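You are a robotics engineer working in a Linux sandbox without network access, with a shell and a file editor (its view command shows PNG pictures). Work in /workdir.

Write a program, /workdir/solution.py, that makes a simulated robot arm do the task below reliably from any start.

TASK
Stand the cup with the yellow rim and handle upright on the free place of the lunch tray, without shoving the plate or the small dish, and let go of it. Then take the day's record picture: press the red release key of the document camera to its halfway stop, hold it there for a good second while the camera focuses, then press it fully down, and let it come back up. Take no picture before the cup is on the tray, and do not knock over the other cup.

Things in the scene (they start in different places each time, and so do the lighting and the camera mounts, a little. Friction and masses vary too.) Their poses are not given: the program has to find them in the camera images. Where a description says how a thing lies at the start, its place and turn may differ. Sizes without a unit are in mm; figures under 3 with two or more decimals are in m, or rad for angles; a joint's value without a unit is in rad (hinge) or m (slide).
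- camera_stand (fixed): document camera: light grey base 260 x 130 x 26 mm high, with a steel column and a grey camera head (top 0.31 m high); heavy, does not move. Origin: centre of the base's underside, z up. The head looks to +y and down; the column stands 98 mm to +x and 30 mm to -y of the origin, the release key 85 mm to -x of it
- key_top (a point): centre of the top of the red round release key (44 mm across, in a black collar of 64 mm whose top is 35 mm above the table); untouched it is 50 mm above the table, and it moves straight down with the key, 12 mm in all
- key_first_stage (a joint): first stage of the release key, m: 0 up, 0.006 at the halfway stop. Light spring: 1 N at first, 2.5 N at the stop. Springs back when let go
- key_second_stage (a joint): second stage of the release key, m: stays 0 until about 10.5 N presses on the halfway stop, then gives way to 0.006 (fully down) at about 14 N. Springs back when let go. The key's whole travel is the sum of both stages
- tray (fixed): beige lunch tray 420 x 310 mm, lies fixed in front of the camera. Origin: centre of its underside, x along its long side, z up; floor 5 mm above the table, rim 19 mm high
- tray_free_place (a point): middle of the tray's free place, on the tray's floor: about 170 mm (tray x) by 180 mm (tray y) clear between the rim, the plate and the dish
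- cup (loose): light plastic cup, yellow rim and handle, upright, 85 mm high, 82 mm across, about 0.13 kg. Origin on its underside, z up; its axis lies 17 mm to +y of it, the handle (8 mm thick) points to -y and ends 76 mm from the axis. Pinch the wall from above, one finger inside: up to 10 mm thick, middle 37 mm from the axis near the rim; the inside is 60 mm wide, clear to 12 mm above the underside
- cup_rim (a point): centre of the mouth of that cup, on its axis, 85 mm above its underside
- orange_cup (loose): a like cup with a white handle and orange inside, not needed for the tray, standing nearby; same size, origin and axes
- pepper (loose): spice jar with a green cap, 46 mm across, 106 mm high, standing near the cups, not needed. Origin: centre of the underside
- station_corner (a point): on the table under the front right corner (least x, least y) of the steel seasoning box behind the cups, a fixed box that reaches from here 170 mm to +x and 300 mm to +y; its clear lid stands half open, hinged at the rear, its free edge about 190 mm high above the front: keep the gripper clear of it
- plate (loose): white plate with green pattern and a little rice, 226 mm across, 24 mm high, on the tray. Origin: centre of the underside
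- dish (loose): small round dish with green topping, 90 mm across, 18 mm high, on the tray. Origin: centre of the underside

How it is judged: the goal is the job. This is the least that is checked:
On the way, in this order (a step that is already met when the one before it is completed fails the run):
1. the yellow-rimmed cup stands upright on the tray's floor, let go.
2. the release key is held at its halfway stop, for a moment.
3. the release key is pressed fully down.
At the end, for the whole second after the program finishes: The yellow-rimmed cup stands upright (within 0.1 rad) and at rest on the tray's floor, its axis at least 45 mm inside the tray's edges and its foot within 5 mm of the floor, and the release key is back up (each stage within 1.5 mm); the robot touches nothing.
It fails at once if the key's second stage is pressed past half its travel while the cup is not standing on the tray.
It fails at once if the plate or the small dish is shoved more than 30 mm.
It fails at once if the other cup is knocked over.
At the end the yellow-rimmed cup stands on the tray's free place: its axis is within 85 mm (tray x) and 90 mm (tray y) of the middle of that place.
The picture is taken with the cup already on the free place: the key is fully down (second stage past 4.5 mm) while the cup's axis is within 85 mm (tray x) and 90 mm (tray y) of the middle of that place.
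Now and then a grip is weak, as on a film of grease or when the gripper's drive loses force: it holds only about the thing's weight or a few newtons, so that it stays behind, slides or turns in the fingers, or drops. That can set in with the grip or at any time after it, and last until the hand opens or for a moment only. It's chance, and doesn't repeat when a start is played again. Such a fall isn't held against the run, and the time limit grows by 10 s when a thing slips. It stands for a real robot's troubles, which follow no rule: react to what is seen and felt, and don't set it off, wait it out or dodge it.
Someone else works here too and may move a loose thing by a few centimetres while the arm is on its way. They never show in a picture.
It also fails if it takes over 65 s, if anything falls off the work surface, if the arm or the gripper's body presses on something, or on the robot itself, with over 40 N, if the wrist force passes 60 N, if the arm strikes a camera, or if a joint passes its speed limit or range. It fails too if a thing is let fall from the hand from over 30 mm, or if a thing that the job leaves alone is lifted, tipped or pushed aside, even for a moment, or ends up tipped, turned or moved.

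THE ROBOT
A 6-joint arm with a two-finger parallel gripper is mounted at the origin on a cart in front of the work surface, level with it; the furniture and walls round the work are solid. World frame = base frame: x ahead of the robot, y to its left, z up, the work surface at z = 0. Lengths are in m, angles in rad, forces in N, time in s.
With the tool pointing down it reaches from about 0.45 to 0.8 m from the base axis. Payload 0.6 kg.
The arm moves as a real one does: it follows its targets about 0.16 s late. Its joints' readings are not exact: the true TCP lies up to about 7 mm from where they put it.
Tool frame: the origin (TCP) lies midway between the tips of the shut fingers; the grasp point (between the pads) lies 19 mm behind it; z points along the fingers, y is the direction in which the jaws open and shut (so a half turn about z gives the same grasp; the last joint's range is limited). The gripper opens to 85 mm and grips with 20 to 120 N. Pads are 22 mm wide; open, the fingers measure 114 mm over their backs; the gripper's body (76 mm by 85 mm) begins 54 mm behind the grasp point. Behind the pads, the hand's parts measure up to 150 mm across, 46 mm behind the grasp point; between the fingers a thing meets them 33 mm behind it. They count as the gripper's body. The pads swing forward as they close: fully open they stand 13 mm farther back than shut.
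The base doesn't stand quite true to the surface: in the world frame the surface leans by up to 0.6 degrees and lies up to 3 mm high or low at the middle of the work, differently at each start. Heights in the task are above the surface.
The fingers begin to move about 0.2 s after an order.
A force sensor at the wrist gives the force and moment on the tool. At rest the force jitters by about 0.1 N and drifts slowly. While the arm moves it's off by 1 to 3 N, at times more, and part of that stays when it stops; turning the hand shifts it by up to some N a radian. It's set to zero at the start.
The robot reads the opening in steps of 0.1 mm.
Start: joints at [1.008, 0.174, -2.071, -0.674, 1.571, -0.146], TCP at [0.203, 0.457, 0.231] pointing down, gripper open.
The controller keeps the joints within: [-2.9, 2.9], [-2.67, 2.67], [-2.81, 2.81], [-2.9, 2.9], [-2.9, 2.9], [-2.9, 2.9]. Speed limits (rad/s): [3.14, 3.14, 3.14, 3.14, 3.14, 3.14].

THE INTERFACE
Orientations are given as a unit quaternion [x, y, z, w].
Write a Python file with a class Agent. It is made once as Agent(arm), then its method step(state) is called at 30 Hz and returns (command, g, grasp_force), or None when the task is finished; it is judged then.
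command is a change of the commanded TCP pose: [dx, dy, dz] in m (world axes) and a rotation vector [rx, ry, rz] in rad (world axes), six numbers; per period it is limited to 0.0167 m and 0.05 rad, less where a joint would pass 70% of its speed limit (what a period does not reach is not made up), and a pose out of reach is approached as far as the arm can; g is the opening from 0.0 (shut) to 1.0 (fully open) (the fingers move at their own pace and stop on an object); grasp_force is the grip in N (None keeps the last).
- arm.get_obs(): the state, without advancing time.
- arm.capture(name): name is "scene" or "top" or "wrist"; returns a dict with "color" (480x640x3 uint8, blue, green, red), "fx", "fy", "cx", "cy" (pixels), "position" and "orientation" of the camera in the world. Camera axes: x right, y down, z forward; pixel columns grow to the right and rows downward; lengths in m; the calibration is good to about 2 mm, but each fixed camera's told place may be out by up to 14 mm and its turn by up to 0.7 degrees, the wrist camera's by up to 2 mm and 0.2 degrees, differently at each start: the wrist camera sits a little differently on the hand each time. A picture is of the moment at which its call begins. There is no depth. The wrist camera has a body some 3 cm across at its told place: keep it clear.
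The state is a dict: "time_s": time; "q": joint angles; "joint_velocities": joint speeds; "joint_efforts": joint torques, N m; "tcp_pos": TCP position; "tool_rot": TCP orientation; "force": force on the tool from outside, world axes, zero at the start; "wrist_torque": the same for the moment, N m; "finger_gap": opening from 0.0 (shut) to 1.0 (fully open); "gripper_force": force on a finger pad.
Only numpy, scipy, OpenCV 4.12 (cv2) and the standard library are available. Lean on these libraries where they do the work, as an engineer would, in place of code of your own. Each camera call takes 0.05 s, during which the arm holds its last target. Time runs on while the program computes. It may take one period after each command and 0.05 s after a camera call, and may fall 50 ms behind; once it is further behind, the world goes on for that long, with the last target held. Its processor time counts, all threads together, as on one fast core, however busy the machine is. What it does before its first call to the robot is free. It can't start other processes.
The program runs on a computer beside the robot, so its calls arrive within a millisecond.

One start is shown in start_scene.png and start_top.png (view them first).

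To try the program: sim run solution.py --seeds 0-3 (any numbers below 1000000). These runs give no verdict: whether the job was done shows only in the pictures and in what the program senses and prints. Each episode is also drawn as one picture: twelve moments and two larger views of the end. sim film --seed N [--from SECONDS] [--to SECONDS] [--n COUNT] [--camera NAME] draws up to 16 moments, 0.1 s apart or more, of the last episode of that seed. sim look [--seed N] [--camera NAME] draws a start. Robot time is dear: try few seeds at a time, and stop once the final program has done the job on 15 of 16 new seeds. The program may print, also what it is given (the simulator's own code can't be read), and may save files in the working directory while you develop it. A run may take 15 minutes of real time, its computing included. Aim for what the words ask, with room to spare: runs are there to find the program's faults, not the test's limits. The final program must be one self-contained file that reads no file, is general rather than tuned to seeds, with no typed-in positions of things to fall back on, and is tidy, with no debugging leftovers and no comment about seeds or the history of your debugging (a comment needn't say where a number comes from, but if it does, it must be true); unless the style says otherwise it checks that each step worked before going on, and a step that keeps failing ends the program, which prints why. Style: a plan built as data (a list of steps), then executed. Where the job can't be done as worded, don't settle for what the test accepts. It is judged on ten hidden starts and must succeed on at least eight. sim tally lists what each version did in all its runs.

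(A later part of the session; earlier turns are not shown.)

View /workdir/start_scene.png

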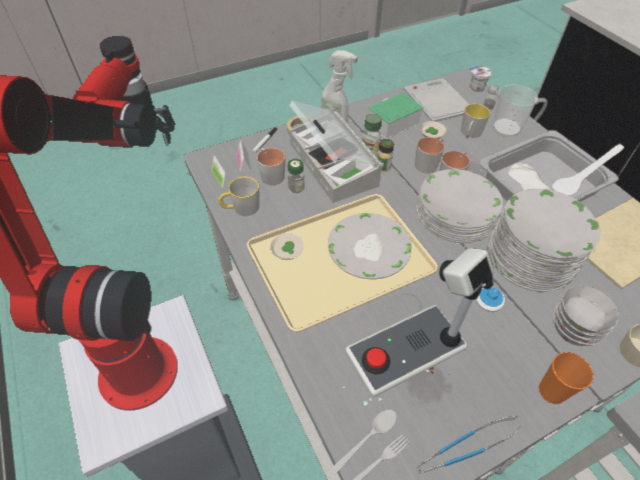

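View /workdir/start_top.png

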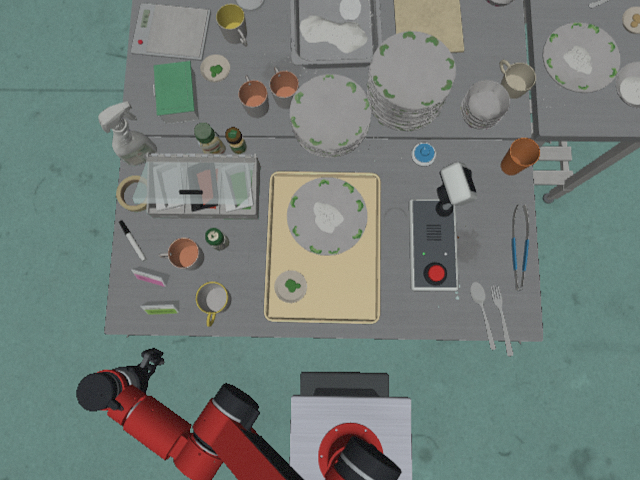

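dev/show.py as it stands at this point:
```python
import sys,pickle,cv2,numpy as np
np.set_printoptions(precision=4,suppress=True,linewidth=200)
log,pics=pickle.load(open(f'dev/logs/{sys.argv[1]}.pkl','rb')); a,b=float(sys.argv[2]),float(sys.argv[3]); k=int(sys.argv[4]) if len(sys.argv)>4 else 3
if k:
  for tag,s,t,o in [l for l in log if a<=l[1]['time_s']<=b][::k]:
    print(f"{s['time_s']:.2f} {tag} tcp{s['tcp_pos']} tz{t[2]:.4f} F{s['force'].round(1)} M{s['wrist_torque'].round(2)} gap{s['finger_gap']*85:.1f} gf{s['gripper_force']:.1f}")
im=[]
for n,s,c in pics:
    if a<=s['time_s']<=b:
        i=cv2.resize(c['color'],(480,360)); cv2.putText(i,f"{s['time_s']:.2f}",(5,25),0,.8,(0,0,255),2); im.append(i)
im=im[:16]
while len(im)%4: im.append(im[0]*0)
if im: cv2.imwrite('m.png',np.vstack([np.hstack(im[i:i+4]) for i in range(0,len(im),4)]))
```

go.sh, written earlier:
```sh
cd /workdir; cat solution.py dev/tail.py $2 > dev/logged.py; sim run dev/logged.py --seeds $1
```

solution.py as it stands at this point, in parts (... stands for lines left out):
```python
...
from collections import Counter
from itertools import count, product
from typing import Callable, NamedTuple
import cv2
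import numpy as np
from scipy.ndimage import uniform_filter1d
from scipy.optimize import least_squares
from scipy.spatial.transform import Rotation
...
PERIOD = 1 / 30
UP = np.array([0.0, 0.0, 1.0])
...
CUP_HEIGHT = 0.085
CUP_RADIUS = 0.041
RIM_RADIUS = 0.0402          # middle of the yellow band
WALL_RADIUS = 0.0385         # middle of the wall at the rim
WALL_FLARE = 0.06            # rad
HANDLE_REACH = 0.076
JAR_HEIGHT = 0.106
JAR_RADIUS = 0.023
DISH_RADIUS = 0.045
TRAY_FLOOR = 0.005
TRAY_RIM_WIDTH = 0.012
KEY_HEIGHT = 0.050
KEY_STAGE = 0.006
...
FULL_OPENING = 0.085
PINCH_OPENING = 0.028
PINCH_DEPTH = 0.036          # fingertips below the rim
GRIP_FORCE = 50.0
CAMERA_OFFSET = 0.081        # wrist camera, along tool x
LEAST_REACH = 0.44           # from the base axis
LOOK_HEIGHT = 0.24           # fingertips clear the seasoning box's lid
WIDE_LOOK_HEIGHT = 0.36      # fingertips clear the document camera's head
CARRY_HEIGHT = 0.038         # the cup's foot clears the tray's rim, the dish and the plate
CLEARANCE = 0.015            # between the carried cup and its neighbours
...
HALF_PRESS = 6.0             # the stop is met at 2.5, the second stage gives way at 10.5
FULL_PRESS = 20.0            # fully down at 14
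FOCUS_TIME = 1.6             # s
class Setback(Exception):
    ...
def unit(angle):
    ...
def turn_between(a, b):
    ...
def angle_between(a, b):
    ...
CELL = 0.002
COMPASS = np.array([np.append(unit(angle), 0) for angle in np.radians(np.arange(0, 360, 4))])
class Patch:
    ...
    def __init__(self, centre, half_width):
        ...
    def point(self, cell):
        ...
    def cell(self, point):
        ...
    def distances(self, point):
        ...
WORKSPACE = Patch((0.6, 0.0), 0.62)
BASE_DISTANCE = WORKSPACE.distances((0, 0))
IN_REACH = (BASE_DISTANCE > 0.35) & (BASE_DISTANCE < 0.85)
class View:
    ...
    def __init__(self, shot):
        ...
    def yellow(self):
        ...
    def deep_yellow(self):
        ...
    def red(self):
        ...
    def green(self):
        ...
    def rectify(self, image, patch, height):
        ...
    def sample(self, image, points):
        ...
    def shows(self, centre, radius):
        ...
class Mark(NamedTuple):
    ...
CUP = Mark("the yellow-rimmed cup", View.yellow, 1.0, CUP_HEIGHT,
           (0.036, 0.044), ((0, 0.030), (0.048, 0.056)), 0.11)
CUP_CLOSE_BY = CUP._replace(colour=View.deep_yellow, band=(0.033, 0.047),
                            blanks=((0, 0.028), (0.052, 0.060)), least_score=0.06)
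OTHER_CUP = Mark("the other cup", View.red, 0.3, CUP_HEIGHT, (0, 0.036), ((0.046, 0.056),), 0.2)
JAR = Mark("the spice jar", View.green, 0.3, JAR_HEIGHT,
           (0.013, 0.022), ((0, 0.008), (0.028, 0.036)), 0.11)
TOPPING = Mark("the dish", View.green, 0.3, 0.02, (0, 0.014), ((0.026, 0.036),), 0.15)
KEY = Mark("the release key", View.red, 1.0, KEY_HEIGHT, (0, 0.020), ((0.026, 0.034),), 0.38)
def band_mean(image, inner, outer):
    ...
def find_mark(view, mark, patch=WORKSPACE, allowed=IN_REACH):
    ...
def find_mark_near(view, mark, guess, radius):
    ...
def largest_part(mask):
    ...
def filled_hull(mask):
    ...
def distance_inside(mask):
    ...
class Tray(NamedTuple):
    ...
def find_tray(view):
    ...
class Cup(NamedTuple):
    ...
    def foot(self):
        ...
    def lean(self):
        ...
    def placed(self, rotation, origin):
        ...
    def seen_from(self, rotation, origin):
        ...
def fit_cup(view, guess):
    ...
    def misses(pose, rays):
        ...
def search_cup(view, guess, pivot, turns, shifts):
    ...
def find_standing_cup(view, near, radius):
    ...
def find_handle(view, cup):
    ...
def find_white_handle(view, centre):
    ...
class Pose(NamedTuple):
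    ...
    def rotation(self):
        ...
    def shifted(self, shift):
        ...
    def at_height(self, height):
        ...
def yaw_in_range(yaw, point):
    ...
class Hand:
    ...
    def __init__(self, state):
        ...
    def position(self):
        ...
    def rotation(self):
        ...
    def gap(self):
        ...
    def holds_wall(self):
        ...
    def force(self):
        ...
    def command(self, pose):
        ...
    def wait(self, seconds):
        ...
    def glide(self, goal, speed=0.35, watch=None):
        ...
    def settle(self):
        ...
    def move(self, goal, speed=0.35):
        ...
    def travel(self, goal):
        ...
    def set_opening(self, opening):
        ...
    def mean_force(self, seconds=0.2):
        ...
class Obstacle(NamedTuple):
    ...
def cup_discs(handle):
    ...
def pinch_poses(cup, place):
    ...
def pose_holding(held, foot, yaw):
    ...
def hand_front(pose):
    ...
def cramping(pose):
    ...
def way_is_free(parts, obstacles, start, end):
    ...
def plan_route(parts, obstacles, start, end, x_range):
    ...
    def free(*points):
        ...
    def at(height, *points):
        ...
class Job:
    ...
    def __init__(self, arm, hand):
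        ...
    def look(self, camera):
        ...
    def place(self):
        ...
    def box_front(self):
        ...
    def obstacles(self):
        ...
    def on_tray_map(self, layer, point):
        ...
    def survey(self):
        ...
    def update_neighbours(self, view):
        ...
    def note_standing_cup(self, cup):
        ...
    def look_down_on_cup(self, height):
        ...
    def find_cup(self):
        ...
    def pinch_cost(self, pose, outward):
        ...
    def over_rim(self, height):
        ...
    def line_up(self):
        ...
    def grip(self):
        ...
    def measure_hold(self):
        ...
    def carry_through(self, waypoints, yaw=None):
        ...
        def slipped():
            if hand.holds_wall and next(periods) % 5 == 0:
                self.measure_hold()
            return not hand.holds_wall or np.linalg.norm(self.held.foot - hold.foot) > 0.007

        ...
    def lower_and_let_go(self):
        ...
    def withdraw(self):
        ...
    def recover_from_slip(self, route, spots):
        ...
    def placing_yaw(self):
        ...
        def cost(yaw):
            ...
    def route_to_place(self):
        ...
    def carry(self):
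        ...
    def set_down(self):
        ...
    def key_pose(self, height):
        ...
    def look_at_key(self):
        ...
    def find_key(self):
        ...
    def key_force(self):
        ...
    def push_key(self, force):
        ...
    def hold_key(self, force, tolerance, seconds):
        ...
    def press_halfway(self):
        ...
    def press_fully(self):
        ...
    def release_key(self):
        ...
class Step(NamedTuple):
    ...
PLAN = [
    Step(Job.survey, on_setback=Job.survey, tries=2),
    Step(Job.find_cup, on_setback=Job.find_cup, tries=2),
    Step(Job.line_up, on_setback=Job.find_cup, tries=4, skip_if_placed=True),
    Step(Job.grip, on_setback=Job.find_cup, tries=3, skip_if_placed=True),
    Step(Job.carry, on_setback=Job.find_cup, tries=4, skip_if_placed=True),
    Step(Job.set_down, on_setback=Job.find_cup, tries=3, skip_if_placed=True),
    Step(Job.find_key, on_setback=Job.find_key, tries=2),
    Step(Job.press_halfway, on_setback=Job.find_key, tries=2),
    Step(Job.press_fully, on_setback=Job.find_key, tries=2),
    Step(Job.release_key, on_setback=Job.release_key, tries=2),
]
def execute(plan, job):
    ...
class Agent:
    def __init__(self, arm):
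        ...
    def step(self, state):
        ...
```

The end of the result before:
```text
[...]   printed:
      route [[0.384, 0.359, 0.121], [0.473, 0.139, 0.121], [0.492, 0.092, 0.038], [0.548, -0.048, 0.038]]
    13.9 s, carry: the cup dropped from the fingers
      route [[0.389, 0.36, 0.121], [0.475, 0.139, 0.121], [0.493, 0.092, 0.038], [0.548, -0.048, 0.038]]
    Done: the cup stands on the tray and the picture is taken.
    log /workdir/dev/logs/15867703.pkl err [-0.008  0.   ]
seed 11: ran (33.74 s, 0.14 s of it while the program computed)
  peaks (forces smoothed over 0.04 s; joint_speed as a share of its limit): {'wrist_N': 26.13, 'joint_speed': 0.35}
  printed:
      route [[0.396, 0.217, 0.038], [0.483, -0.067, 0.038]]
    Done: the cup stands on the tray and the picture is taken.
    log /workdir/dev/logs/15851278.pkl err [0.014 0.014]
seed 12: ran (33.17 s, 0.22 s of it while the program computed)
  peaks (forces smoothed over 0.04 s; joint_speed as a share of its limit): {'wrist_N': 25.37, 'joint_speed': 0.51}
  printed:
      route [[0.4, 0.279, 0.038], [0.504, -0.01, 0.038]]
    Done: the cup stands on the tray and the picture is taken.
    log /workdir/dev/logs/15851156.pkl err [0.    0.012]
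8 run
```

```bash
cd /workdir; python3 dev/show.py 15867703 10.8 16 3 | cut -c1-130
```

View /workdir/m.png

```text
10.80 grip tcp[0.3492 0.3392 0.0908] tz0.0896 F[ 0.1 -0.2  0.5] M[-0.04  0.06  0.  ] gap28.0 gf0.0
10.90 grip tcp[0.3492 0.3392 0.0905] tz0.0876 F[-0.1 -0.1  0.4] M[-0.02  0.06  0.  ] gap28.0 gf0.0
11.00 grip tcp[0.3492 0.3392 0.0894] tz0.0847 F[-0.1  0.6  0.3] M[-0.03  0.06  0.  ] gap28.0 gf0.0
11.10 grip tcp[0.3493 0.3393 0.0871] tz0.0809 F[-0.   0.2  0.6] M[-0.03  0.06 -0.01] gap28.0 gf0.0
11.20 grip tcp[0.3494 0.3393 0.0839] tz0.0765 F[0.2 0.  0. ] M[-0.03  0.05 -0.01] gap28.0 gf0.0
11.30 grip tcp[0.3495 0.3393 0.0799] tz0.0717 F[ 0.2 -0.3 -0. ] M[-0.03  0.05  0.01] gap28.0 gf0.0
11.40 grip tcp[0.3495 0.3392 0.0753] tz0.0668 F[0.2 0.  0.3] M[-0.03  0.06 -0.  ] gap28.0 gf0.0
11.50 grip tcp[0.3495 0.3392 0.0704] tz0.0620 F[-0.1 -0.3  0.3] M[-0.03  0.06  0.  ] gap28.0 gf0.0
11.60 grip tcp[0.35   0.3394 0.0657] tz0.0575 F[0.2 0.1 0.3] M[-0.02  0.05  0.  ] gap28.0 gf0.0
11.70 grip tcp[0.3504 0.3397 0.0611] tz0.0535 F[ 0.2 -0.2 -0.2] M[-0.04  0.05  0.01] gap28.0 gf0.0
11.80 grip tcp[0.3507 0.3398 0.0568] tz0.0502 F[ 0.1  0.1 -0.2] M[-0.04  0.05  0.01] gap28.0 gf0.0
11.90 grip tcp[0.3509 0.34   0.053 ] tz0.0479 F[-0.2 -0.  -0.3] M[-0.02  0.03 -0.  ] gap28.0 gf0.0
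12.00 grip tcp[0.3511 0.3401 0.0499] tz0.0467 F[ 0.4 -0.3 -0. ] M[-0.04  0.07  0.01] gap28.0 gf0.0
12.10 grip tcp[0.3512 0.3401 0.0479] tz0.0466 F[ 0.5 -0.2 -0.1] M[-0.03  0.07 -0.  ] gap28.0 gf0.0
12.20 grip tcp[0.3513 0.3402 0.047 ] tz0.0466 F[ 0.2 -0.2  0.1] M[-0.02  0.05 -0.  ] gap28.0 gf0.0
12.30 grip tcp[0.3514 0.3402 0.0468] tz0.0466 F[ 0.3 -0.4 -0.2] M[-0.04  0.05  0.01] gap24.5 gf0.0
12.40 grip tcp[0.3514 0.3402 0.0468] tz0.0466 F[ 0.3 -0.4  0.1] M[-0.01  0.05  0.02] gap9.7 gf0.0
12.50 grip tcp[0.3514 0.3403 0.0467] tz0.0466 F[0.1 0.3 0.9] M[0.04 0.05 0.01] gap3.5 gf53.3
12.70 carry tcp[0.3514 0.3403 0.0467] tz0.0488 F[-0.2  0.1  0.8] M[-0.04  0.13  0.01] gap3.5 gf53.3
12.80 carry tcp[0.3513 0.3402 0.0468] tz0.0592 F[ 0.7  0.6 -0.6] M[-0.    0.04 -0.01] gap3.5 gf53.0
12.95 carry tcp[0.3519 0.34   0.0548] tz0.0758 F[ 0.6 -0.   0.7] M[-0.07  0.12  0.01] gap4.5 gf8.8
13.05 carry tcp[0.3516 0.3395 0.0637] tz0.0891 F[-0.1  0.3 -1.6] M[-0.02  0.04  0.  ] gap4.3 gf6.5
13.20 carry tcp[0.3529 0.3405 0.0852] tz0.0891 F[-0.4  0.6  2.5] M[0.03 0.03 0.01] gap0.7 gf0.0
13.30 carry tcp[0.3521 0.3397 0.0883] tz0.0897 F[-0.  -0.2 -0.2] M[-0.04  0.06  0.  ] gap0.0 gf0.0
13.45 carry tcp[0.3512 0.3391 0.0882] tz0.0969 F[ 0.3 -0.  -0.7] M[-0.04  0.05  0.  ] gap0.0 gf0.0
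13.55 carry tcp[0.3505 0.3387 0.0904] tz0.1094 F[ 0.3 -0.1 -0.5] M[-0.01  0.05  0.  ] gap0.0 gf0.0
13.65 carry tcp[0.3503 0.3388 0.099 ] tz0.1232 F[ 0.1 -0.3 -0.6] M[-0.02  0.04  0.  ] gap0.0 gf0.0
13.75 carry tcp[0.3499 0.3389 0.1113] tz0.1344 F[ 0.3  0.5 -0.3] M[-0.02  0.05 -0.01] gap0.0 gf0.0
13.85 carry tcp[0.3495 0.339  0.1243] tz0.1390 F[ 0.4 -0.4 -0.3] M[-0.02  0.05 -0.01] gap0.0 gf0.0
13.95 find_cup tcp[0.3492 0.3391 0.1343] tz0.1450 F[-0.2  0.2  0.4] M[-0.01  0.05 -0.  ] gap0.0 gf0.0
14.05 find_cup tcp[0.3482 0.3383 0.1389] tz0.1600 F[-0.1  0.  -1. ] M[-0.03  0.04  0.  ] gap0.0 gf0.0
14.15 find_cup tcp[0.3473 0.3377 0.1469] tz0.1795 F[-0.  -0.  -1.3] M[-0.04  0.05 -0.01] gap0.0 gf0.0
14.25 find_cup tcp[0.3475 0.3378 0.1621] tz0.1990 F[ 0.6 -0.1 -1. ] M[-0.02  0.04 -0.01] gap0.0 gf0.0
14.35 find_cup tcp[0.3479 0.3382 0.181 ] tz0.2140 F[-0.1  0.2 -0. ] M[-0.02  0.04  0.01] gap0.0 gf0.0
14.45 find_cup tcp[0.3483 0.3385 0.1994] tz0.2200 F[-0.2 -0.7  0.3] M[-0.02  0.05  0.02] gap0.0 gf0.0
14.55 find_cup tcp[0.3486 0.3387 0.2129] tz0.2224 F[-0.5 -0.2  0.7] M[-0.02  0.05  0.01] gap0.0 gf0.0
14.65 find_cup tcp[0.3488 0.3395 0.218 ] tz0.2279 F[-0.6 -0.4 -0.1] M[-0.07  0.09 -0.01] gap0.0 gf0.0
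14.75 find_cup tcp[0.3523 0.3457 0.2221] tz0.2342 F[-0.8 -0.3 -0.4] M[-0.07  0.08  0.  ] gap0.0 gf0.0
14.85 find_cup tcp[0.3597 0.3569 0.2281] tz0.2389 F[ 0.2  0.  -0.7] M[-0.02  0.03  0.  ] gap0.0 gf0.0
14.95 find_cup tcp[0.3673 0.3687 0.2338] tz0.2400 F[ 0.7  1.  -0. ] M[ 0.02 -0.01 -0.01] gap0.0 gf0.0
15.05 find_cup tcp[0.3724 0.3766 0.2377] tz0.2400 F[0.7 1.  0.3] M[ 0.03 -0.04  0.01] gap0.0 gf0.0
15.15 find_cup tcp[0.3738 0.3793 0.2385] tz0.2400 F[ 0.5  0.  -0.2] M[ 0.01 -0.    0.01] gap0.0 gf0.0
15.25 find_cup tcp[0.3743 0.3802 0.2389] tz0.2400 F[-0.2  0.3 -0.2] M[-0.01 -0.    0.01] gap0.0 gf0.0
15.40 line_up tcp[0.3749 0.3809 0.2395] tz0.2376 F[ 0.1  0.1 -0.3] M[ 0.01 -0.01  0.01] gap0.0 gf0.0
15.50 line_up tcp[0.3745 0.3804 0.2392] tz0.2321 F[0.9 1.3 0.4] M[ 0.06 -0.02 -0.  ] gap0.0 gf0.0
15.60 line_up tcp[0.3707 0.3741 0.2359] tz0.2258 F[ 0.7  0.6 -0.1] M[ 0.02 -0.04  0.  ] gap8.3 gf0.0
15.70 line_up tcp[0.3645 0.3631 0.2305] tz0.2211 F[-0.1 -0.4  0.7] M[-0.01  0.02 -0.01] gap23.1 gf0.0
15.80 line_up tcp[0.3578 0.3515 0.2248] tz0.2192 F[ 0.4 -0.6 -0.5] M[-0.05  0.06  0.  ] gap28.0 gf0.0
15.90 line_up tcp[0.3532 0.3437 0.2209] tz0.2087 F[-0.7 -1.  -0.5] M[-0.09  0.07  0.01] gap28.0 gf0.0
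16.00 line_up tcp[0.3528 0.3418 0.2179] tz0.1897 F[ 0.  -0.6  1.6] M[-0.05  0.07 -0.01] gap28.0 gf0.0
```

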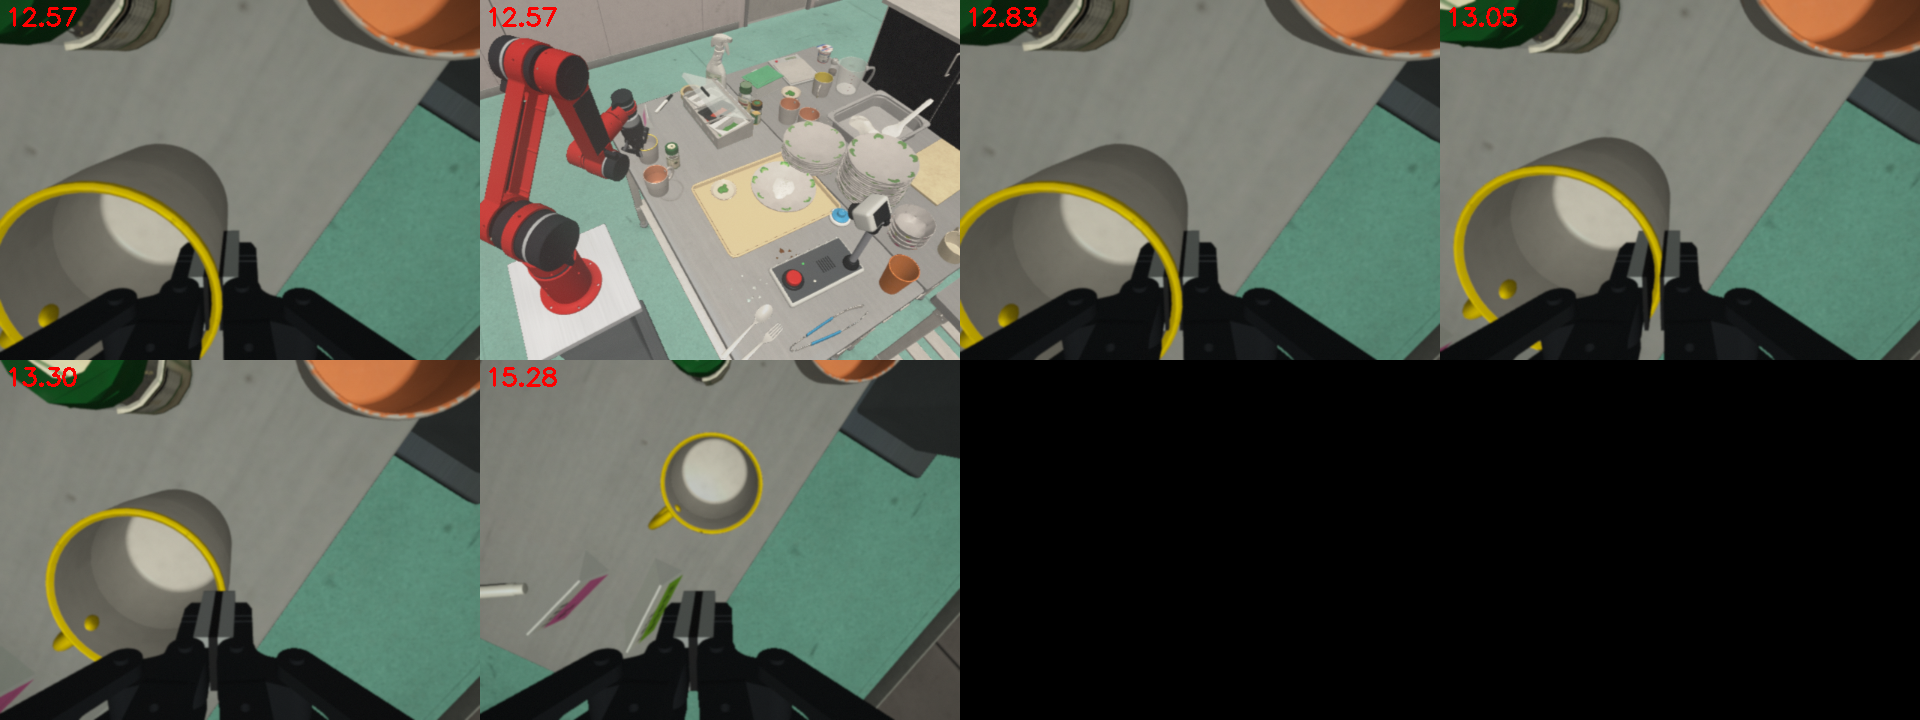

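```bash
cd /workdir; python3 - <<'E'
exec(open('dev/ed.py').read())
sub('''            return not hand.holds_wall or np.linalg.norm(self.held.foot - hold.foot) > 0.007''','''            return (not hand.holds_wall or hand.state["gripper_force"] < 0.4 * GRIP_FORCE
                    or np.linalg.norm(self.held.foot - hold.foot) > 0.007)''')
E
cat > dev/inject.py <<'E'
del PLAN[6:]
_A2=Agent
class Agent(_A2):
    t0=None; trig=None
    def step(s,st):
        r=super().step(st)
        if r is None: return r
        j=s.job
        if j.tag=='carry' and s.t0 is None:
            if s.trig is None:
                s.rng=np.random.default_rng(int(j.key[0]*1e4)+int(abs(j.key[1])*1e5)+SALT); s.trig=s.rng.uniform(.1,.27); s.dur=s.rng.choice(DURS)
            d=np.linalg.norm(j.held.placed(s.hand.rotation,s.hand.position).foot[:2]-j.place)
            if d<s.trig and j.cup.foot[2]>.025: s.t0=st['time_s']; print(f'  inject {s.t0:.2f} d {d:.3f} dur {s.dur} foot',j.cup.foot.round(3))
        if s.t0 is not None and st['time_s']<s.t0+s.dur: return r[0],7/85,r[2]
        return r
SALT=0; DURS=[.4]
E
bash dev/go.sh 4-9 dev/inject.py| grep -v "key area"
```

```text
seed 4: ran (20.63 s, 0.18 s of it while the program computed)
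  peaks (forces smoothed over 0.04 s; joint_speed as a share of its limit): {'wrist_N': 9.23, 'joint_speed': 0.29}
  printed:
      route [[0.514, 0.257, 0.038], [0.548, -0.028, 0.038]]
      inject 12.68 d 0.218 dur 0.4 foot [0.522 0.188 0.034]
    17.8 s, carry: the cup slipped in the fingers
    Done: the cup stands on the tray and the picture is taken.
    log /workdir/dev/logs/15938051.pkl err [0.008 0.004]
seed 5: ran (35.67 s, 0.17 s of it while the program computed)
  peaks (forces smoothed over 0.04 s; joint_speed as a share of its limit): {'wrist_N': 13.77, 'joint_speed': 0.37}
  printed:
      route [[0.383, 0.393, 0.038], [0.423, 0.037, 0.038]]
      inject 13.20 d 0.255 dur 0.4 foot [0.393 0.305 0.032]
    18.0 s, carry: the cup slipped in the fingers
      route [[0.394, 0.303, 0.038], [0.423, 0.037, 0.038]]
    Done: the cup stands on the tray and the picture is taken.
    log /workdir/dev/logs/15956918.pkl err [0.004 0.012]
seed 6: ran (31.48 s, 0.08 s of it while the program computed)
  peaks (forces smoothed over 0.04 s; joint_speed as a share of its limit): {'wrist_N': 9.65, 'joint_speed': 0.3}
  printed:
      route [[0.355, 0.356, 0.038], [0.488, 0.048, 0.038]]
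      inject 13.32 d 0.156 dur 0.4 foot [0.42  0.206 0.039]
    18.9 s, carry: the cup slipped in the fingers
      route [[0.469, 0.098, 0.038], [0.488, 0.048, 0.038]]
    Done: the cup stands on the tray and the picture is taken.
    log /workdir/dev/logs/15950884.pkl err [-0.008 -0.006]
seed 7: ran (21.35 s, 0.12 s of it while the program computed)
  peaks (forces smoothed over 0.04 s; joint_speed as a share of its limit): {'wrist_N': 6.81, 'joint_speed': 0.3}
  printed:
      route [[0.485, 0.327, 0.038], [0.484, 0.306, 0.038], [0.512, 0.03, 0.038]]
      inject 12.68 d 0.208 dur 0.4 foot [0.488 0.258 0.035]
    18.2 s, carry: the cup slipped in the fingers
    Done: the cup stands on the tray and the picture is taken.
    log /workdir/dev/logs/15938752.pkl err [0.008 0.006]
seed 8: ran (33.44 s, 0.11 s of it while the program computed)
  peaks (forces smoothed over 0.04 s; joint_speed as a share of its limit): {'wrist_N': 6.66, 'joint_speed': 0.32}; upsets: ['cup was moved 16 mm at 8.3 s']
  printed:
    8.8 s, line_up: something has been moved
      route [[0.479, 0.387, 0.1], [0.482, 0.257, 0.1], [0.483, 0.192, 0.038], [0.487, -0.003, 0.038]]
    16.9 s, carry: the cup slipped in the fingers
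      route [[0.48, 0.387, 0.038], [0.497, 0.276, 0.038], [0.487, -0.003, 0.038]]
      inject 25.56 d 0.154 dur 0.4 foot [0.494 0.166 0.032]
    30.7 s, carry: the cup slipped in the fingers
    Done: the cup stands on the tray and the picture is taken.
    log /workdir/dev/logs/15982794.pkl err [-0.012  0.016]
seed 9: ran (38.55 s, 0.1 s of it while the program computed)
  peaks (forces smoothed over 0.04 s; joint_speed as a share of its limit): {'wrist_N': 10.49, 'joint_speed': 0.37}; upsets: ['cup was moved 22 mm at 8.6 s']
  printed:
    9.5 s, line_up: something has been moved
      route [[0.451, 0.363, 0.1], [0.479, 0.179, 0.1], [0.488, 0.125, 0.038], [0.513, -0.038, 0.038]]
      inject 19.85 d 0.169 dur 0.4 foot [0.486 0.137 0.043]
    25.0 s, carry: the cup slipped in the fingers
      route [[0.505, 0.013, 0.038], [0.513, -0.038, 0.038]]
    Done: the cup stands on the tray and the picture is taken.
    log /workdir/dev/logs/15989019.pkl err [ 0.006 -0.002]
seed 4 drawn, picture: /workdir/pics/film_26_4.png
seed 5 drawn, picture: /workdir/pics/film_26_5.png
seed 6 drawn, picture: /workdir/pics/film_26_6.png
seed 7 drawn, picture: /workdir/pics/film_26_7.png
seed 8 drawn, picture: /workdir/pics/film_26_8.png
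seed 9 drawn, picture: /workdir/pics/film_26_9.png
6 run
```

```bash
cd /workdir; sed -i 's/^SALT=0; DURS=\[.4\]/SALT=1; DURS=[1.0]/; s/uniform(.1,.27)/uniform(.1,.3)/' dev/inject.py; bash dev/go.sh 1-7,10 dev/inject.py| grep -v "key area"
```

```text
seed 1: ran (28.73 s, 0.1 s of it while the program computed)
  peaks (forces smoothed over 0.04 s; joint_speed as a share of its limit): {'wrist_N': 9.56, 'joint_speed': 0.34}
  printed:
      route [[0.403, 0.238, 0.038], [0.474, -0.037, 0.038]]
      inject 12.18 d 0.243 dur 1.0 foot [0.413 0.199 0.034]
    14.9 s, carry: the cup slipped in the fingers
      route [[0.431, 0.149, 0.038], [0.476, -0.043, 0.038]]
    Done: the cup stands on the tray and the picture is taken.
    log /workdir/dev/logs/16037226.pkl err [-0.006  0.01 ]
seed 2: ran (36.49 s, 0.14 s of it while the program computed)
  peaks (forces smoothed over 0.04 s; joint_speed as a share of its limit): {'wrist_N': 10.22, 'joint_speed': 0.34}; upsets: ['cup was moved 19 mm at 7.9 s']
  printed:
    8.8 s, line_up: something has been moved
      route [[0.411, 0.394, 0.1], [0.457, 0.198, 0.1], [0.471, 0.14, 0.038], [0.512, -0.035, 0.038]]
      inject 17.54 d 0.284 dur 1.0 foot [0.439 0.269 0.095]
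    21.3 s, carry: the cup slipped in the fingers
      route [[0.443, 0.219, 0.038], [0.512, -0.035, 0.038]]
    Done: the cup stands on the tray and the picture is taken.
    log /workdir/dev/logs/16047277.pkl err [ 0.008 -0.004]
seed 3: ran (35.48 s, 0.15 s of it while the program computed)
  peaks (forces smoothed over 0.04 s; joint_speed as a share of its limit): {'wrist_N': 11.25, 'joint_speed': 0.41}; upsets: ['cup was moved 25 mm at 6.9 s']
  printed:
      route [[0.53, 0.441, 0.1], [0.497, 0.192, 0.1], [0.489, 0.13, 0.038], [0.465, -0.056, 0.038]]
      inject 17.73 d 0.134 dur 1.0 foot [0.482 0.076 0.031]
    21.9 s, carry: the cup slipped in the fingers
      route [[0.474, 0.002, 0.038], [0.465, -0.056, 0.038]]
    Done: the cup stands on the tray and the picture is taken.
    log /workdir/dev/logs/16046345.pkl err [0.002 0.008]
seed 4: ran (30.09 s, 0.14 s of it while the program computed)
  peaks (forces smoothed over 0.04 s; joint_speed as a share of its limit): {'wrist_N': 9.85, 'joint_speed': 0.29}
  printed:
      route [[0.514, 0.257, 0.038], [0.548, -0.028, 0.038]]
      inject 12.11 d 0.276 dur 1.0 foot [0.514 0.253 0.033]
    16.0 s, carry: the cup slipped in the fingers
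      route [[0.52, 0.211, 0.038], [0.548, -0.028, 0.038]]
    Done: the cup stands on the tray and the picture is taken.
    log /workdir/dev/logs/16045463.pkl err [0.008 0.004]
seed 5: ran (32.52 s, 0.14 s of it while the program computed)
  peaks (forces smoothed over 0.04 s; joint_speed as a share of its limit): {'wrist_N': 10.87, 'joint_speed': 0.49}
  printed:
      route [[0.383, 0.393, 0.038], [0.423, 0.037, 0.038]]
      inject 13.89 d 0.140 dur 1.0 foot [0.406 0.201 0.034]
    17.0 s, carry: the cup slipped in the fingers
      route [[0.394, 0.087, 0.038], [0.426, 0.024, 0.038]]
    Done: the cup stands on the tray and the picture is taken.
    log /workdir/dev/logs/16073251.pkl err [0.004 0.012]
seed 6: ran (29.7 s, 0.15 s of it while the program computed)
  peaks (forces smoothed over 0.04 s; joint_speed as a share of its limit): {'wrist_N': 9.97, 'joint_speed': 0.3}
  printed:
      route [[0.355, 0.356, 0.038], [0.489, 0.048, 0.038]]
      inject 13.60 d 0.121 dur 1.0 foot [0.434 0.173 0.039]
    17.0 s, carry: the cup slipped in the fingers
      route [[0.468, 0.112, 0.038], [0.489, 0.048, 0.038]]
    Done: the cup stands on the tray and the picture is taken.
    log /workdir/dev/logs/16077860.pkl err [-0.008 -0.006]
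seed 7: ran (29.52 s, 0.14 s of it while the program computed)
  peaks (forces smoothed over 0.04 s; joint_speed as a share of its limit): {'wrist_N': 11.72, 'joint_speed': 0.3}
  printed:
      route [[0.485, 0.327, 0.038], [0.484, 0.305, 0.038], [0.512, 0.03, 0.038]]
      inject 12.89 d 0.179 dur 1.0 foot [0.491 0.228 0.035]
    15.5 s, carry: the cup slipped in the fingers
      route [[0.502, 0.151, 0.038], [0.512, 0.03, 0.038]]
    Done: the cup stands on the tray and the picture is taken.
    log /workdir/dev/logs/16083012.pkl err [0.008 0.006]
seed 10: ran (33.41 s, 0.14 s of it while the program computed)
  peaks (forces smoothed over 0.04 s; joint_speed as a share of its limit): {'wrist_N': 11.34, 'joint_speed': 0.39}
  printed:
      route [[0.384, 0.359, 0.121], [0.473, 0.139, 0.121], [0.492, 0.092, 0.038], [0.548, -0.048, 0.038]]
      inject 16.36 d 0.179 dur 1.0 foot [0.481 0.126 0.097]
    19.9 s, carry: the cup slipped in the fingers
      route [[0.494, 0.099, 0.038], [0.548, -0.044, 0.038]]
    Done: the cup stands on the tray and the picture is taken.
    log /workdir/dev/logs/16087958.pkl err [-0.008  0.   ]
seed 1 drawn, picture: /workdir/pics/film_34_1.png
seed 2 drawn, picture: /workdir/pics/film_34_2.png
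seed 3 drawn, picture: /workdir/pics/film_34_3.png
seed 4 drawn, picture: /workdir/pics/film_34_4.png
seed 5 drawn, picture: /workdir/pics/film_34_5.png
seed 6 drawn, picture: /workdir/pics/film_34_6.png
seed 7 drawn, picture: /workdir/pics/film_34_7.png
seed 10 drawn, picture: /workdir/pics/film_34_10.png
8 run
```

```bash
cd /workdir; python3 dev/show.py 16047277 17.5 20 2 | cut -c1-130; echo; python3 dev/show.py 16073251 13.8 17.2 3 | cut -c1-130; python3 - <<'E'
import pickle,cv2,numpy as np
rows=[]
for n in ('16073251','16077860','16046345','16087958'):
    log,pics=pickle.load(open(f'dev/logs/{n}.pkl','rb'))
    sc=[c['color'] for k,s,c in pics if k=='scene']; w=[(s,c['color']) for k,s,c in pics if k=='wrist' and s['tcp_pos'][2]>.17]
    rows.append(np.hstack([sc[0][130:370,180:500],sc[-1][130:370,180:500]]+[cv2.resize(x[1],(320,240)) for x in (w[0],w[-2],w[-1])]))
cv2.imwrite('m2.png',np.vstack(rows))
E
```

View /workdir/m2.png

```text
17.51 carry tcp[0.4302 0.2138 0.1428] tz0.1437 F[-0.1  0.4 -1.6] M[-0.02  0.09  0.01] gap4.7 gf46.7
17.57 carry tcp[0.4322 0.205  0.1428] tz0.1437 F[ 0.5  0.2 -1.1] M[-0.05  0.08 -0.02] gap4.7 gf46.7
17.69 carry tcp[0.4359 0.1896 0.1428] tz0.1437 F[ 0.2 -1.5 -0.9] M[-0.16  0.07 -0.01] gap4.7 gf46.7
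17.76 carry tcp[0.4371 0.1839 0.1427] tz0.1437 F[-0.8 -0.2 -1.2] M[-0.02  0.13  0.03] gap6.1 gf5.7
17.82 carry tcp[0.4387 0.1773 0.1427] tz0.1437 F[ 0.4 -0.6 -1.1] M[-0.12  0.13  0.03] gap7.0 gf2.2
17.89 carry tcp[0.4396 0.1729 0.1425] tz0.1437 F[ 0.  -0.3 -1.4] M[-0.03  0.02 -0.01] gap7.0 gf0.6
17.96 carry tcp[0.44   0.171  0.1425] tz0.1437 F[-0.1 -0.7 -1.2] M[-0.12  0.04 -0.02] gap7.0 gf1.2
18.07 carry tcp[0.4402 0.17   0.1425] tz0.1437 F[ 0.2 -0.1 -1.1] M[-0.07  0.11  0.01] gap7.0 gf1.7
18.14 carry tcp[0.4402 0.1699 0.143 ] tz0.1437 F[-0.  -0.1 -0.8] M[-0.06  0.1   0.02] gap7.0 gf1.6
18.21 carry tcp[0.44   0.1697 0.1431] tz0.1437 F[ 0.  -0.1 -0.7] M[-0.07  0.11  0.  ] gap7.0 gf1.4
18.32 carry tcp[0.4398 0.1695 0.1428] tz0.1436 F[-0.   0.2 -0.7] M[-0.07  0.09  0.01] gap7.0 gf1.3
18.39 carry tcp[0.4399 0.1696 0.1429] tz0.1436 F[-0.   0.5 -0.8] M[-0.05  0.09  0.  ] gap7.0 gf1.3
18.46 carry tcp[0.4397 0.1692 0.1427] tz0.1436 F[-0.1 -0.1 -0.8] M[-0.08  0.08 -0.  ] gap7.0 gf1.4
18.52 carry tcp[0.4393 0.169  0.1424] tz0.1436 F[-0.3  0.2 -1.6] M[-0.08  0.12  0.  ] gap7.0 gf1.4
18.64 carry tcp[0.4394 0.169  0.1424] tz0.1346 F[-0.   0.2 -1.3] M[-0.08  0.09  0.01] gap7.0 gf1.4
18.71 carry tcp[0.44   0.1691 0.1425] tz0.1263 F[-0.4  0.   0.2] M[-0.07  0.1   0.  ] gap7.0 gf1.3
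18.77 carry tcp[0.4405 0.169  0.1387] tz0.1189 F[0.5 0.8 0. ] M[-0.07  0.05 -0.01] gap7.0 gf1.2
18.84 carry tcp[0.4397 0.1688 0.1312] tz0.1121 F[-0.1  0.4 -0.3] M[-0.04  0.32  0.1 ] gap4.7 gf48.3
18.91 carry tcp[0.4394 0.1687 0.1236] tz0.1059 F[ 0.3 -0.2 -1.5] M[-0.08  0.1  -0.  ] gap4.7 gf47.2
18.98 carry tcp[0.4394 0.1686 0.1165] tz0.1003 F[-0.   0.3 -1.6] M[-0.08  0.11 -0.01] gap4.7 gf47.2
19.04 carry tcp[0.4394 0.1686 0.1099] tz0.0952 F[-0.2 -0.5 -1.3] M[-0.08  0.1   0.01] gap4.7 gf47.2
19.11 carry tcp[0.4395 0.1686 0.1038] tz0.0905 F[ 0.3 -0.4 -0.9] M[-0.08  0.09  0.01] gap4.7 gf47.2
19.18 carry tcp[0.4395 0.1686 0.0983] tz0.0863 F[-0.4  0.2 -1.5] M[-0.07  0.09 -0.  ] gap4.7 gf47.2
19.24 carry tcp[0.4396 0.1687 0.0933] tz0.0825 F[-0.3 -0.6 -0.7] M[-0.07  0.1   0.  ] gap4.7 gf47.2
19.31 carry tcp[0.4396 0.1687 0.0887] tz0.0790 F[ 0.1 -0.3 -1.1] M[-0.07  0.1   0.  ] gap4.7 gf47.2
19.38 carry tcp[0.4396 0.1687 0.0845] tz0.0758 F[-0.   0.2 -1.7] M[-0.07  0.09  0.01] gap4.7 gf47.2
19.44 carry tcp[0.4395 0.1686 0.0807] tz0.0730 F[ 0.2 -0.1 -1.5] M[-0.09  0.09  0.  ] gap4.7 gf47.2
19.51 carry tcp[0.4394 0.1686 0.0773] tz0.0704 F[-0.2 -0.4 -1.3] M[-0.08  0.11  0.  ] gap4.7 gf47.2
19.57 carry tcp[0.4393 0.1686 0.0742] tz0.0680 F[-0.4 -0.2 -1.3] M[-0.07  0.1  -0.01] gap4.7 gf47.2
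19.64 carry tcp[0.4393 0.1686 0.0714] tz0.0658 F[-0.1 -0.4 -1.4] M[-0.08  0.1  -0.02] gap4.7 gf47.2
19.71 carry tcp[0.4392 0.1686 0.0688] tz0.0639 F[-0.  -0.7 -1. ] M[-0.08  0.09  0.  ] gap4.7 gf47.2
19.77 carry tcp[0.4391 0.1686 0.0665] tz0.0621 F[ 0.3 -0.3 -0.9] M[-0.08  0.1   0.01] gap4.7 gf47.2
19.84 carry tcp[0.439  0.1686 0.0643] tz0.0605 F[-0.4 -0.6 -0.9] M[-0.08  0.09 -0.01] gap4.7 gf47.2
19.91 carry tcp[0.4389 0.1685 0.0623] tz0.0590 F[-0.2 -0.1 -1.6] M[-0.07  0.08  0.  ] gap4.7 gf47.2
19.98 carry tcp[0.4387 0.1685 0.0605] tz0.0576 F[-0.1 -0.3 -1.2] M[-0.08  0.09  0.  ] gap4.7 gf47.2

13.82 carry tcp[0.3802 0.1633 0.0812] tz0.0811 F[ 0.5 -1.6 -1.1] M[-0.15  0.06 -0.04] gap4.9 gf48.7
13.93 carry tcp[0.3816 0.1492 0.0813] tz0.0811 F[ 0.2  1.  -0.3] M[ 0.06  0.09 -0.  ] gap4.9 gf48.7
14.07 carry tcp[0.3847 0.1236 0.0813] tz0.0811 F[ 0.3 -1.5 -1.4] M[-0.14  0.05 -0.02] gap4.9 gf48.7
14.18 carry tcp[0.3863 0.1097 0.0814] tz0.0811 F[ 0.1 -0.2 -0.6] M[-0.09  0.07 -0.02] gap7.0 gf1.5
14.28 carry tcp[0.3872 0.0996 0.0812] tz0.0811 F[ 1.  -1.2 -1.1] M[-0.11  0.04 -0.03] gap7.0 gf1.1
14.43 carry tcp[0.3868 0.0963 0.0806] tz0.0811 F[ 0.6 -0.5 -1.4] M[-0.06  0.09 -0.01] gap7.0 gf1.3
14.53 carry tcp[0.3865 0.0962 0.0804] tz0.0811 F[ 0.2 -0.5 -0.5] M[-0.05  0.08 -0.01] gap7.0 gf1.2
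14.68 carry tcp[0.3857 0.0961 0.0797] tz0.0811 F[ 0.3 -0.4 -1. ] M[-0.04  0.08 -0.01] gap7.0 gf1.2
14.78 carry tcp[0.3858 0.096  0.08  ] tz0.0811 F[ 0.2 -0.6 -0.5] M[-0.05  0.08 -0.02] gap7.0 gf1.1
14.88 carry tcp[0.3853 0.0958 0.0797] tz0.0811 F[ 0.4 -0.1 -0.5] M[-0.02  0.09 -0.  ] gap7.0 gf1.2
15.03 carry tcp[0.3854 0.0957 0.0799] tz0.0767 F[ 0.3 -0.1 -0.1] M[-0.02  0.07 -0.02] gap7.0 gf1.2
15.12 carry tcp[0.3855 0.0955 0.0784] tz0.0730 F[ 0.2 -0.8 -0.6] M[-0.07  0.09 -0.02] gap7.0 gf1.1
15.22 carry tcp[0.3851 0.0954 0.0747] tz0.0697 F[-0.1 -0.6 -0.4] M[-0.05  0.09 -0.01] gap4.9 gf48.1
15.32 carry tcp[0.385  0.0953 0.071 ] tz0.0669 F[ 0.7 -0.5 -1.3] M[-0.07  0.08 -0.03] gap4.9 gf48.1
15.43 carry tcp[0.3849 0.0953 0.0678] tz0.0644 F[ 0.8 -0.4 -0.9] M[-0.05  0.07 -0.03] gap4.9 gf48.1
15.53 carry tcp[0.3847 0.0953 0.0651] tz0.0623 F[ 0.2 -0.2 -1. ] M[-0.07  0.06 -0.03] gap4.9 gf48.1
15.62 carry tcp[0.385  0.0955 0.0631] tz0.0605 F[0.8 0.5 1.6] M[ 0.09 -0.04 -0.02] gap4.9 gf52.3
15.72 carry tcp[0.3857 0.0955 0.0616] tz0.0599 F[-1.2 -1.4  5.4] M[0.09 0.08 0.02] gap4.9 gf53.3
15.82 carry tcp[0.3868 0.0955 0.0611] tz0.0599 F[-1.9 -3.  10.4] M[0.15 0.11 0.05] gap4.9 gf55.3
15.93 carry tcp[0.3872 0.0955 0.061 ] tz0.0610 F[ 0.2 -0.1 10.1] M[ 0.07 -0.37 -0.06] gap4.9 gf55.9
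16.02 carry tcp[0.3872 0.0955 0.061 ] tz0.0610 F[-1.4 -3.1 10.4] M[ 0.14 -0.    0.  ] gap4.9 gf55.3
16.12 carry tcp[0.387  0.0955 0.0611] tz0.0610 F[-0.9 -0.9  8.9] M[ 0.08 -0.12 -0.  ] gap4.9 gf54.9
16.23 carry tcp[0.3848 0.0953 0.0591] tz0.0610 F[ 0.  -0.4 -0.6] M[-0.03  0.09 -0.03] gap18.1 gf0.1
16.32 carry tcp[0.3847 0.0953 0.0591] tz0.0610 F[-0.1 -1.1 -0.5] M[-0.1   0.09 -0.03] gap27.9 gf0.0
16.43 carry tcp[0.3851 0.0953 0.0594] tz0.0616 F[ 0.6 -0.9 -0.2] M[-0.09  0.04 -0.05] gap28.0 gf0.0
16.52 carry tcp[0.3851 0.0953 0.0596] tz0.0688 F[ 0.9 -1.  -0.1] M[-0.08  0.01 -0.05] gap28.0 gf0.0
16.62 carry tcp[0.3842 0.0952 0.0618] tz0.0813 F[ 0.4 -0.4 -0.7] M[-0.04  0.05 -0.03] gap28.0 gf0.0
16.73 carry tcp[0.3834 0.0952 0.0698] tz0.0951 F[ 0.7 -0.4 -0.9] M[-0.04  0.04 -0.03] gap28.0 gf0.2
16.82 carry tcp[0.3827 0.095  0.082 ] tz0.1062 F[-0.1 -0.9 -0.4] M[-0.06  0.06 -0.02] gap28.0 gf0.2
16.93 carry tcp[0.382  0.0948 0.095 ] tz0.1108 F[ 0.6 -0.7  0.5] M[-0.07  0.03 -0.02] gap28.0 gf0.1
17.02 find_cup tcp[0.3808 0.0947 0.1046] tz0.1175 F[-0.  -0.5  1.3] M[-0.08  0.06 -0.03] gap28.0 gf0.0
17.12 find_cup tcp[0.3794 0.0945 0.1096] tz0.1344 F[ 0.8 -1.1 -0.1] M[-0.04  0.05 -0.03] gap28.0 gf0.0
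```

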